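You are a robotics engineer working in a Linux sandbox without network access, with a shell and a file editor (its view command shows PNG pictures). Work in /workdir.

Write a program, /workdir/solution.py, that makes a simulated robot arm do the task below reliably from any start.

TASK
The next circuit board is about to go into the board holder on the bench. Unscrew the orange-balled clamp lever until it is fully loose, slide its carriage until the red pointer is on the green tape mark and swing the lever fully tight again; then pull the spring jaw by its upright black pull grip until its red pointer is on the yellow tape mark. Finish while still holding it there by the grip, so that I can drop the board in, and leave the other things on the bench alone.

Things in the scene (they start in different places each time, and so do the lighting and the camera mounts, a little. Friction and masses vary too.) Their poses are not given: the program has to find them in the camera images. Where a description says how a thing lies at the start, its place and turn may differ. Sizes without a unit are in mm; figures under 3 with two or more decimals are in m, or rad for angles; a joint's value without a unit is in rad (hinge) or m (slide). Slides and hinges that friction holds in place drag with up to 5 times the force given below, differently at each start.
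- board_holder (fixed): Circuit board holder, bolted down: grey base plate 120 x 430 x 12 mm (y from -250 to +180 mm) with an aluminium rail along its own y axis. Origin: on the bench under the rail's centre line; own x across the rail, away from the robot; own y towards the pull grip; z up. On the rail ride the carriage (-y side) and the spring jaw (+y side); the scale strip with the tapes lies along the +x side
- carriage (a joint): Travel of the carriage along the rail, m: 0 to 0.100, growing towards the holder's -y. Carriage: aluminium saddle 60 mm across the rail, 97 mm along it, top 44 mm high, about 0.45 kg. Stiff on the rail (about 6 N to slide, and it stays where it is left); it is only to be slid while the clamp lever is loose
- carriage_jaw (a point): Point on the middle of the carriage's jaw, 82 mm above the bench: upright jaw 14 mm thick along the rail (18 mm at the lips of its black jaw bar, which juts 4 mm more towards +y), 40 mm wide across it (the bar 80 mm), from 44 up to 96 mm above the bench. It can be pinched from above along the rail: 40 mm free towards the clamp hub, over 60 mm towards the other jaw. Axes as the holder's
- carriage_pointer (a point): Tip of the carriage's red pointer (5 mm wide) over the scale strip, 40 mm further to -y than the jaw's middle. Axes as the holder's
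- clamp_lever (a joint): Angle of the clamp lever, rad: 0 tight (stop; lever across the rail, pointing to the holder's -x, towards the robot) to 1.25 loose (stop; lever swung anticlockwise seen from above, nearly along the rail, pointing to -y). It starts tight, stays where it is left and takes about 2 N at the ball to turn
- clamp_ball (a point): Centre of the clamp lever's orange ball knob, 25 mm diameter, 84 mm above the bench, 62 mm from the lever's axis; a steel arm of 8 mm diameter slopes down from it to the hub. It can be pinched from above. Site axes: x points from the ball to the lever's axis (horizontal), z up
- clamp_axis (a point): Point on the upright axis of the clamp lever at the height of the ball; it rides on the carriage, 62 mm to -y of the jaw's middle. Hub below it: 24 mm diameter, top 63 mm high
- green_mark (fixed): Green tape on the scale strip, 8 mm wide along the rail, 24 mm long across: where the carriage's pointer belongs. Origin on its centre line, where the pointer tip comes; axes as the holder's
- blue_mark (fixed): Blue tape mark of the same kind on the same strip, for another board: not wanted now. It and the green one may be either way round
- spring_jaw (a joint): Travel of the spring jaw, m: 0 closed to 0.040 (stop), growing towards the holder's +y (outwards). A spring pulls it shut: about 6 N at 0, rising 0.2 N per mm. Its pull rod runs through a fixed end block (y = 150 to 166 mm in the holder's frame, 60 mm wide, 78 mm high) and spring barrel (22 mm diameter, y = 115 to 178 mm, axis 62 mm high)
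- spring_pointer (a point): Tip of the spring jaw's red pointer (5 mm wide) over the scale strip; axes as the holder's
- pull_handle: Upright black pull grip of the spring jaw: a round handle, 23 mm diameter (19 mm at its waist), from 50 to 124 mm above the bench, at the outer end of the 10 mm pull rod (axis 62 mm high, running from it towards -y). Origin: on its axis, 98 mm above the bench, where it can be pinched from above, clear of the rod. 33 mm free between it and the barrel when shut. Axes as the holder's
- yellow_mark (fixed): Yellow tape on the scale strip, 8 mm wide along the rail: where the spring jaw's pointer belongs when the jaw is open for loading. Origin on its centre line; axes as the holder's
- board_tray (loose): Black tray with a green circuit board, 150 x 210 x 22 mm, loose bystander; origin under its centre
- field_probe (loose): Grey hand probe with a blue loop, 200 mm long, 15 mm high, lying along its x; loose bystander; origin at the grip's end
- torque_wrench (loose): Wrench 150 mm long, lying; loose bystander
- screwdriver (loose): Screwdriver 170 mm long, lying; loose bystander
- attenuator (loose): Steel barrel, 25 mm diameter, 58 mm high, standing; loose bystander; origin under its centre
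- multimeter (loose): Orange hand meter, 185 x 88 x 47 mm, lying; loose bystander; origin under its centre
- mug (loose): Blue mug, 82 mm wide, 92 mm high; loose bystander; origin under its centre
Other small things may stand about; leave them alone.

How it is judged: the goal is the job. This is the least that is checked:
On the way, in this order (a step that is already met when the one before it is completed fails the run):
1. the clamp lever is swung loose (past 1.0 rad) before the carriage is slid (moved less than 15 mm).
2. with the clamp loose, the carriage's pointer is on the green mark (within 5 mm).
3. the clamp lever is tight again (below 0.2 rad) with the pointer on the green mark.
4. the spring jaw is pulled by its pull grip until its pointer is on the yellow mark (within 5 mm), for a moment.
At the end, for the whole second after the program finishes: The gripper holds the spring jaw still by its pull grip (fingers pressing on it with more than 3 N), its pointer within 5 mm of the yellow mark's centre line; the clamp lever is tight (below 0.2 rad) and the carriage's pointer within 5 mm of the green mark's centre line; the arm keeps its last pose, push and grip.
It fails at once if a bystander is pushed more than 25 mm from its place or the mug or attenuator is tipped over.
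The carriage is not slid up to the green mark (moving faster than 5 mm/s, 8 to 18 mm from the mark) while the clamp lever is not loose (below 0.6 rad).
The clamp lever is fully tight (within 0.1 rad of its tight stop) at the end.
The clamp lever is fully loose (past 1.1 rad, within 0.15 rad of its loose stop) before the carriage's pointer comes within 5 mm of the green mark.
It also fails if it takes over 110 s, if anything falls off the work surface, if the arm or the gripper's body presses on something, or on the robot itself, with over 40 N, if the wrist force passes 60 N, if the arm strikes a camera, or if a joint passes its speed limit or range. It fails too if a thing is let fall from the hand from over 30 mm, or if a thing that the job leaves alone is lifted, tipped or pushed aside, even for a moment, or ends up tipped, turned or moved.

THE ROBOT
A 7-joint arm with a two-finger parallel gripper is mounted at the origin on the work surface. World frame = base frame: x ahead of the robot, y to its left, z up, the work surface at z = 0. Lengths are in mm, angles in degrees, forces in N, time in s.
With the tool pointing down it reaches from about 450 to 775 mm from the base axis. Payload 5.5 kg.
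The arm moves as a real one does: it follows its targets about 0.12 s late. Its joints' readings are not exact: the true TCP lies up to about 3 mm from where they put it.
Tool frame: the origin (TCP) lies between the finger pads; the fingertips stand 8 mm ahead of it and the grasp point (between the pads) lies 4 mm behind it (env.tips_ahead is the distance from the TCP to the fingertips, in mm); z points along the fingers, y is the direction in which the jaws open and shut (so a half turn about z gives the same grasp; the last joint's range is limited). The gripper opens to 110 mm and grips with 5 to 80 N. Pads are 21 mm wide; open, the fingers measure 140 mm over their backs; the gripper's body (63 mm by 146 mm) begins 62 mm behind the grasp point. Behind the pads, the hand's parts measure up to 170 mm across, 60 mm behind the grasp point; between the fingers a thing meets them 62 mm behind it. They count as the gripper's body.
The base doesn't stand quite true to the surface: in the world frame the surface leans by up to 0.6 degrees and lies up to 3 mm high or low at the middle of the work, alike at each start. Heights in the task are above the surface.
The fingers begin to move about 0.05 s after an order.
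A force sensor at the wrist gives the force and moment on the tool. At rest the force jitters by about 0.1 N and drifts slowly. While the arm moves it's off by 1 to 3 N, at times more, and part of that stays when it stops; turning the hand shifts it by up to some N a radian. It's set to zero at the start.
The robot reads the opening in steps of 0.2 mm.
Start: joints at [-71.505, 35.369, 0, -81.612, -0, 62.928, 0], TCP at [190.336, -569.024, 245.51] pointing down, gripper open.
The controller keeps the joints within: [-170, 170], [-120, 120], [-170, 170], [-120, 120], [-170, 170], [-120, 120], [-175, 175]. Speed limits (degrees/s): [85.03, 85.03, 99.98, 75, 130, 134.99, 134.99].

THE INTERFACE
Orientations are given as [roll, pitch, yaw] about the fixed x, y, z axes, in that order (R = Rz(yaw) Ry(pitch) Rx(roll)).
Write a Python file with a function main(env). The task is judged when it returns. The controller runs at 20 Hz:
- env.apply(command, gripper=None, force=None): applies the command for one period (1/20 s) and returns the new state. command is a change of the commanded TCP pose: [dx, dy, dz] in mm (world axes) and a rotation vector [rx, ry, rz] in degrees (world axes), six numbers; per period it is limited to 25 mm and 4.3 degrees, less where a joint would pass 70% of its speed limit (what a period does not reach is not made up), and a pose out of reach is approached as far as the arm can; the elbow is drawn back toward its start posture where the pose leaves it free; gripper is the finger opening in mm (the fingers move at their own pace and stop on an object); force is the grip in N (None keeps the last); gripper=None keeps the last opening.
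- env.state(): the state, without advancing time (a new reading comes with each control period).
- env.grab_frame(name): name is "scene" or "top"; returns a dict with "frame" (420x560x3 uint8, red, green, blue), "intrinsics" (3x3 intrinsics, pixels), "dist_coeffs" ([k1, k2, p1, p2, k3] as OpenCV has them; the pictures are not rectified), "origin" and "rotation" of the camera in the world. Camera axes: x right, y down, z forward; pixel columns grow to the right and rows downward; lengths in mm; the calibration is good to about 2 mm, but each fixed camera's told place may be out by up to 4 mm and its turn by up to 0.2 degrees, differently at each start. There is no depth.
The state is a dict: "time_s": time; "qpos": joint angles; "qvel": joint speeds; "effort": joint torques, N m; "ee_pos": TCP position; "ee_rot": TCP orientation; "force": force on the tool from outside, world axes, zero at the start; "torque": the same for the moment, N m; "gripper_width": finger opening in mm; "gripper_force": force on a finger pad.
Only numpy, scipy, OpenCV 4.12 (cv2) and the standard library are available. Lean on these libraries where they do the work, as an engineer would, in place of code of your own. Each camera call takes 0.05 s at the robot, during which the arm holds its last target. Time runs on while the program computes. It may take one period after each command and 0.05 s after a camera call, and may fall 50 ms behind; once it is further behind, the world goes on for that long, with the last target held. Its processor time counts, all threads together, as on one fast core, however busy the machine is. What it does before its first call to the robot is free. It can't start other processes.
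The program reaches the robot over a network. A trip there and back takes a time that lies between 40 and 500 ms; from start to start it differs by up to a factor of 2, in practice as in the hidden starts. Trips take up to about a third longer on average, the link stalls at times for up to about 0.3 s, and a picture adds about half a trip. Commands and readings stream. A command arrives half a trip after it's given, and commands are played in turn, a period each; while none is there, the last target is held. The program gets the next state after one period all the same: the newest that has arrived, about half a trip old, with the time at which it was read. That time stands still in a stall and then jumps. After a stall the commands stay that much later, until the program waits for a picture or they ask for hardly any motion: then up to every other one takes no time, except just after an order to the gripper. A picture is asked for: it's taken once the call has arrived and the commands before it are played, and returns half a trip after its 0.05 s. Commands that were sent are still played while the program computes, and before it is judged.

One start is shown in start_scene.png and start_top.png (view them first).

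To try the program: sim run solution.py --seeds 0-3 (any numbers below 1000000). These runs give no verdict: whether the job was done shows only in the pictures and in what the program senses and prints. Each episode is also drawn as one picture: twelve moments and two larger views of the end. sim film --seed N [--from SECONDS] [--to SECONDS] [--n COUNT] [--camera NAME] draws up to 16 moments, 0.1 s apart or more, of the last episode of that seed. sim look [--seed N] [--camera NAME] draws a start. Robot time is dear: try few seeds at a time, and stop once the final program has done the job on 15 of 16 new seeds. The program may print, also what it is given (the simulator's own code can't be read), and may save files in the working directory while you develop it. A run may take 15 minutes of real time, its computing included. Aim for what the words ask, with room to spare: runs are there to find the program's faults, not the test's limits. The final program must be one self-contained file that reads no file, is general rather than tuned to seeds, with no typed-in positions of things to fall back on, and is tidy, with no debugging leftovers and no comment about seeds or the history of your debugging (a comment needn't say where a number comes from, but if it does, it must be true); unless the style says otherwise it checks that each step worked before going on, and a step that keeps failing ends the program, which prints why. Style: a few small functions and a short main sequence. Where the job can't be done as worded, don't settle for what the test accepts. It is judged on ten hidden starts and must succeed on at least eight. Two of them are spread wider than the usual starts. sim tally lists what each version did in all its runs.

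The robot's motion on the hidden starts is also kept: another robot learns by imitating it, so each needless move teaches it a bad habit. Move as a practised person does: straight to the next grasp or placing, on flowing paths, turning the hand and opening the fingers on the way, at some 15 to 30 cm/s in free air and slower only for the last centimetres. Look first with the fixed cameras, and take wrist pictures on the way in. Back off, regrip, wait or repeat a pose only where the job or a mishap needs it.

View /workdir/start_scene.png

View /workdir/start_top.png

```bash
cd /workdir; ls -la; sim --help; sim run --help; sim look --help; sim film --help; nproc; python3 -c "import cv2,scipy,numpy;print(cv2.__version__,scipy.__version__,numpy.__version__)"
```

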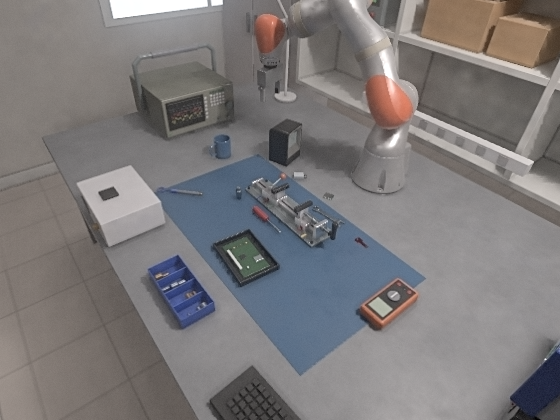

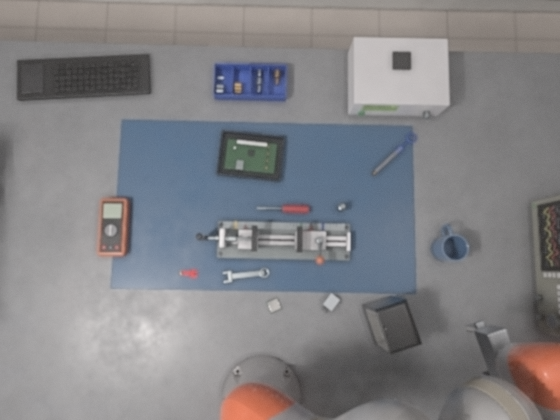

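```text
total 584
drwxr-xr-x  3 agent agent   4096 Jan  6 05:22 .
drwxr-xr-x 23 root  root    4096 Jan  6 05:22 ..
drwxr-xr-x  2 agent agent   4096 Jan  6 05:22 pics
-rw-r--r--  1 agent agent 314279 Jan  1  1970 start_scene.png
-rw-r--r--  1 agent agent 267095 Jan  1  1970 start_top.png
usage: sim [-h] {run,look,film,tally} ...

positional arguments:
  {run,look,film,tally}

options:
  -h, --help            show this help message and exit
usage: sim run [-h] [--seeds SEEDS] [--film] program

positional arguments:
  program

options:
  -h, --help     show this help message and exit
  --seeds SEEDS
  --film
usage: sim look [-h] [--seed SEED] [--camera CAMERA]

options:
  -h, --help       show this help message and exit
  --seed SEED
  --camera CAMERA
usage: sim film [-h] [--seed SEED] [--from START] [--to STOP] [--n N]
                [--camera CAMERA]

options:
  -h, --help       show this help message and exit
  --seed SEED
  --from START
  --to STOP
  --n N
  --camera CAMERA
4
4.12.0 1.16.1 2.3.5
```

```bash
cd /workdir; mkdir -p data; cat > grab.py <<'E'
import pickle, time, numpy as np, os
def main(env):
    s=env.state(); print(s, env.tips_ahead, [a for a in dir(env) if not a.startswith('_')])
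    out={'state':s,'top':[],'scene':[]}
    for i in range(3):
        for n in ('top','scene'):
            out[n].append(env.grab_frame(n))
            print(env.state()['time_s'])
    for n in ('top','scene'):
        print({k:v for k,v in out[n][0].items() if k!='frame'})
    k=len(os.listdir('/workdir/data'))
    pickle.dump(out,open('/workdir/data/g%d_%d.pkl'%(k,int(abs(out['top'][0]['origin'][0])*1000)),'wb'))
E
sim run grab.py --seeds 0-3; ls data pics; sim look --seed 5; sim look --camera foo
```

```text
seed 0: ran (2.94 s)
  peaks (forces smoothed over 0.04 s; joint_speed as a share of its limit): {'wrist_N': 0.03, 'joint_speed': 0.0}
  printed:
    {'time_s': 0.0, 'qpos': array([-7.15054282e+01,  3.53685295e+01,  5.60165502e-04, -8.16119690e+01,
           -4.81933175e-06,  6.29272235e+01,  5.55626977e-04]), 'qvel': array([-0.04161614, -0.01347006, -0.02392036,  0.00244549,  0.02538117,
            0.07377627,  0.00583107]), 'effort': array([-1.60124616e-01, -6.03481858e+01, -5.72994829e-01,  2.46170894e+01,
           -6.45930108e-01,  2.67781303e-02,  2.33685682e-02]), 'ee_pos': array([ 190.33976524, -569.02769478,  245.51273268]), 'ee_rot': array([1.79999679e+02, 9.22780652e-02, 1.08494475e+02]), 'force': array([0., 0., 0.]), 'torque': array([-0.00292537, -0.00189223, -0.00440021]), 'gripper_force': 0.0, 'gripper_width': 110.594} 8.0 ['Unreachable', 'apply', 'grab_frame', 'state', 'tips_ahead']
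    0.2
    0.475
    0.75
    1.025
    1.3
    1.5667
    {'intrinsics': array([[438.64309753,   0.        , 272.42475599],
           [  0.        , 438.64309753, 209.2088505 ],
           [  0.        ,   0.        ,   1.        ]]), 'dist_coeffs': array([0.01477554, 0.        , 0.        , 0.        , 0.        ]), 'origin': array([ 375.80305321,  -20.63244626, 1413.45904995]), 'rotation': array([-170.80907034,   -0.22788884,  -90.33814627])}
    {'intrinsics': array([[369.05001426,   0.        , 273.54305365],
           [  0.        , 369.05001426, 209.71572217],
           [  0.        ,   0.        ,   1.        ]]), 'dist_coeffs': array([-0.03071442,  0.        ,  0.        ,  0.        ,  0.        ]), 'origin': array([1220.01370719,  818.59067605,  974.19229053]), 'rotation': array([-130.61596845,   -0.15150953,  142.32705353])}
seed 1: ran (3.07 s)
  peaks (forces smoothed over 0.04 s; joint_speed as a share of its limit): {'wrist_N': 0.03, 'joint_speed': 0.0}
  printed:
    {'time_s': 0.0, 'qpos': array([-7.15050718e+01,  3.53688561e+01,  6.31450439e-05, -8.16123237e+01,
            9.58570582e-05,  6.29281661e+01, -1.48808046e-04]), 'qvel': array([-0.03555807,  0.00191529,  0.05511903,  0.03828478,  0.03058147,
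            0.04233012,  0.01769995]), 'effort': array([-1.56720397e-01, -6.03228552e+01, -5.60817475e-01,  2.46472427e+01,
           -6.23365912e-01,  3.65068636e-02,  2.29719588e-02]), 'ee_pos': array([ 190.33660074, -569.02030201,  245.50709525]), 'ee_rot': array([1.79999878e+02, 9.06540247e-02, 1.08495085e+02]), 'force': array([0., 0., 0.]), 'torque': array([ 0.00434218, -0.0099347 ,  0.00293928]), 'gripper_force': 0.0, 'gripper_width': 110.594} 8.0 ['Unreachable', 'apply', 'grab_frame', 'state', 'tips_ahead']
    0.2167
    0.5
    0.8083
    1.1
    1.3917
    1.6833
    {'intrinsics': array([[438.64309753,   0.        , 272.42475599],
           [  0.        , 438.64309753, 209.2088505 ],
           [  0.        ,   0.        ,   1.        ]]), 'dist_coeffs': array([0.01477554, 0.        , 0.        , 0.        , 0.        ]), 'origin': array([ 359.80578508,  -11.0727572 , 1436.68178412]), 'rotation': array([-1.70459206e+02, -1.68153217e-02, -9.11651732e+01])}
    {'intrinsics': array([[369.05001426,   0.        , 273.54305365],
           [  0.        , 369.05001426, 209.71572217],
           [  0.        ,   0.        ,   1.        ]]), 'dist_coeffs': array([-0.03071442,  0.        ,  0.        ,  0.        ,  0.        ]), 'origin': array([1222.46416787,  794.24513572,  939.36301494]), 'rotation': array([-1.30153622e+02, -6.37366712e-02,  1.41220453e+02])}
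seed 2: ran (2.86 s)
  peaks (forces smoothed over 0.04 s; joint_speed as a share of its limit): {'wrist_N': 0.03, 'joint_speed': 0.0}
  printed:
    {'time_s': 0.0, 'qpos': array([-7.15045921e+01,  3.53688683e+01,  2.92362025e-04, -8.16120022e+01,
           -2.91889001e-04,  6.29284521e+01,  8.87059647e-05]), 'qvel': array([ 0.0256368 ,  0.01844454,  0.03521656, -0.02775678,  0.02546732,
            0.02119167,  0.00489392]), 'effort': array([-1.60581590e-01, -6.03461058e+01, -5.98676092e-01,  2.46168131e+01,
           -6.38990514e-01,  2.84972835e-02, -4.03050371e-03]), 'ee_pos': array([ 190.34226772, -569.01963497,  245.50896807]), 'ee_rot': array([-1.79999909e+02,  9.06774193e-02,  1.08495690e+02]), 'force': array([0., 0., 0.]), 'torque': array([ 0.00109356,  0.00570518, -0.00310726]), 'gripper_force': 0.0, 'gripper_width': 110.594} 8.0 ['Unreachable', 'apply', 'grab_frame', 'state', 'tips_ahead']
    0.1917
    0.4583
    0.7083
    0.9667
    1.2417
    1.4917
    {'intrinsics': array([[438.64309753,   0.        , 272.42475599],
           [  0.        , 438.64309753, 209.2088505 ],
           [  0.        ,   0.        ,   1.        ]]), 'dist_coeffs': array([0.01477554, 0.        , 0.        , 0.        , 0.        ]), 'origin': array([ 369.30413668,    6.37033238, 1441.31182121]), 'rotation': array([-170.69960154,   -1.5275084 ,  -89.29688846])}
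    {'intrinsics': array([[369.05001426,   0.        , 273.54305365],
           [  0.        , 369.05001426, 209.71572217],
           [  0.        ,   0.        ,   1.        ]]), 'dist_coeffs': array([-0.03071442,  0.        ,  0.        ,  0.        ,  0.        ]), 'origin': array([1239.40719521,  824.48881345,  961.0710947 ]), 'rotation': array([-129.82543608,    1.39812402,  141.54632914])}
seed 3: ran (3.24 s)
  peaks (forces smoothed over 0.04 s; joint_speed as a share of its limit): {'wrist_N': 0.03, 'joint_speed': 0.0}
  printed:
    {'time_s': 0.0, 'qpos': array([-7.15049378e+01,  3.53688042e+01, -6.36002869e-05, -8.16120427e+01,
            5.75523019e-04,  6.29279784e+01,  2.01086535e-04]), 'qvel': array([ 0.00401199,  0.02662083,  0.00221401, -0.01811105,  0.0053963 ,
           -0.01432303, -0.00050861]), 'effort': array([-1.34864407e-01, -6.03352887e+01, -5.85451254e-01,  2.45936799e+01,
           -6.39649064e-01,  4.31998118e-02,  2.82585678e-02]), 'ee_pos': array([ 190.3397445 , -569.02267533,  245.50939094]), 'ee_rot': array([1.79999524e+02, 9.11747497e-02, 1.08494547e+02]), 'force': array([0., 0., 0.]), 'torque': array([-0.00288991, -0.00401749, -0.00614344]), 'gripper_force': 0.0, 'gripper_width': 110.594} 8.0 ['Unreachable', 'apply', 'grab_frame', 'state', 'tips_ahead']
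    0.2333
    0.5583
    0.8833
    1.2083
    1.5333
    1.85
    {'intrinsics': array([[438.64309753,   0.        , 272.42475599],
           [  0.        , 438.64309753, 209.2088505 ],
           [  0.        ,   0.        ,   1.        ]]), 'dist_coeffs': array([0.01477554, 0.        , 0.        , 0.        , 0.        ]), 'origin': array([ 383.62082868,   -9.75516439, 1440.51092154]), 'rotation': array([-172.08855666,    0.19895326,  -88.67245576])}
    {'intrinsics': array([[369.05001426,   0.        , 273.54305365],
           [  0.        , 369.05001426, 209.71572217],
           [  0.        ,   0.        ,   1.        ]]), 'dist_coeffs': array([-0.03071442,  0.        ,  0.        ,  0.        ,  0.        ]), 'origin': array([1238.57212723,  807.21478402,  963.1647936 ]), 'rotation': array([-130.26872891,    0.58865022,  141.70438805])}
4 run
data:
g0_359805.pkl
g1_369304.pkl
g2_375803.pkl
g3_383620.pkl

pics:
picture: /workdir/pics/look_1.png
refused: cameras: scene, top
```

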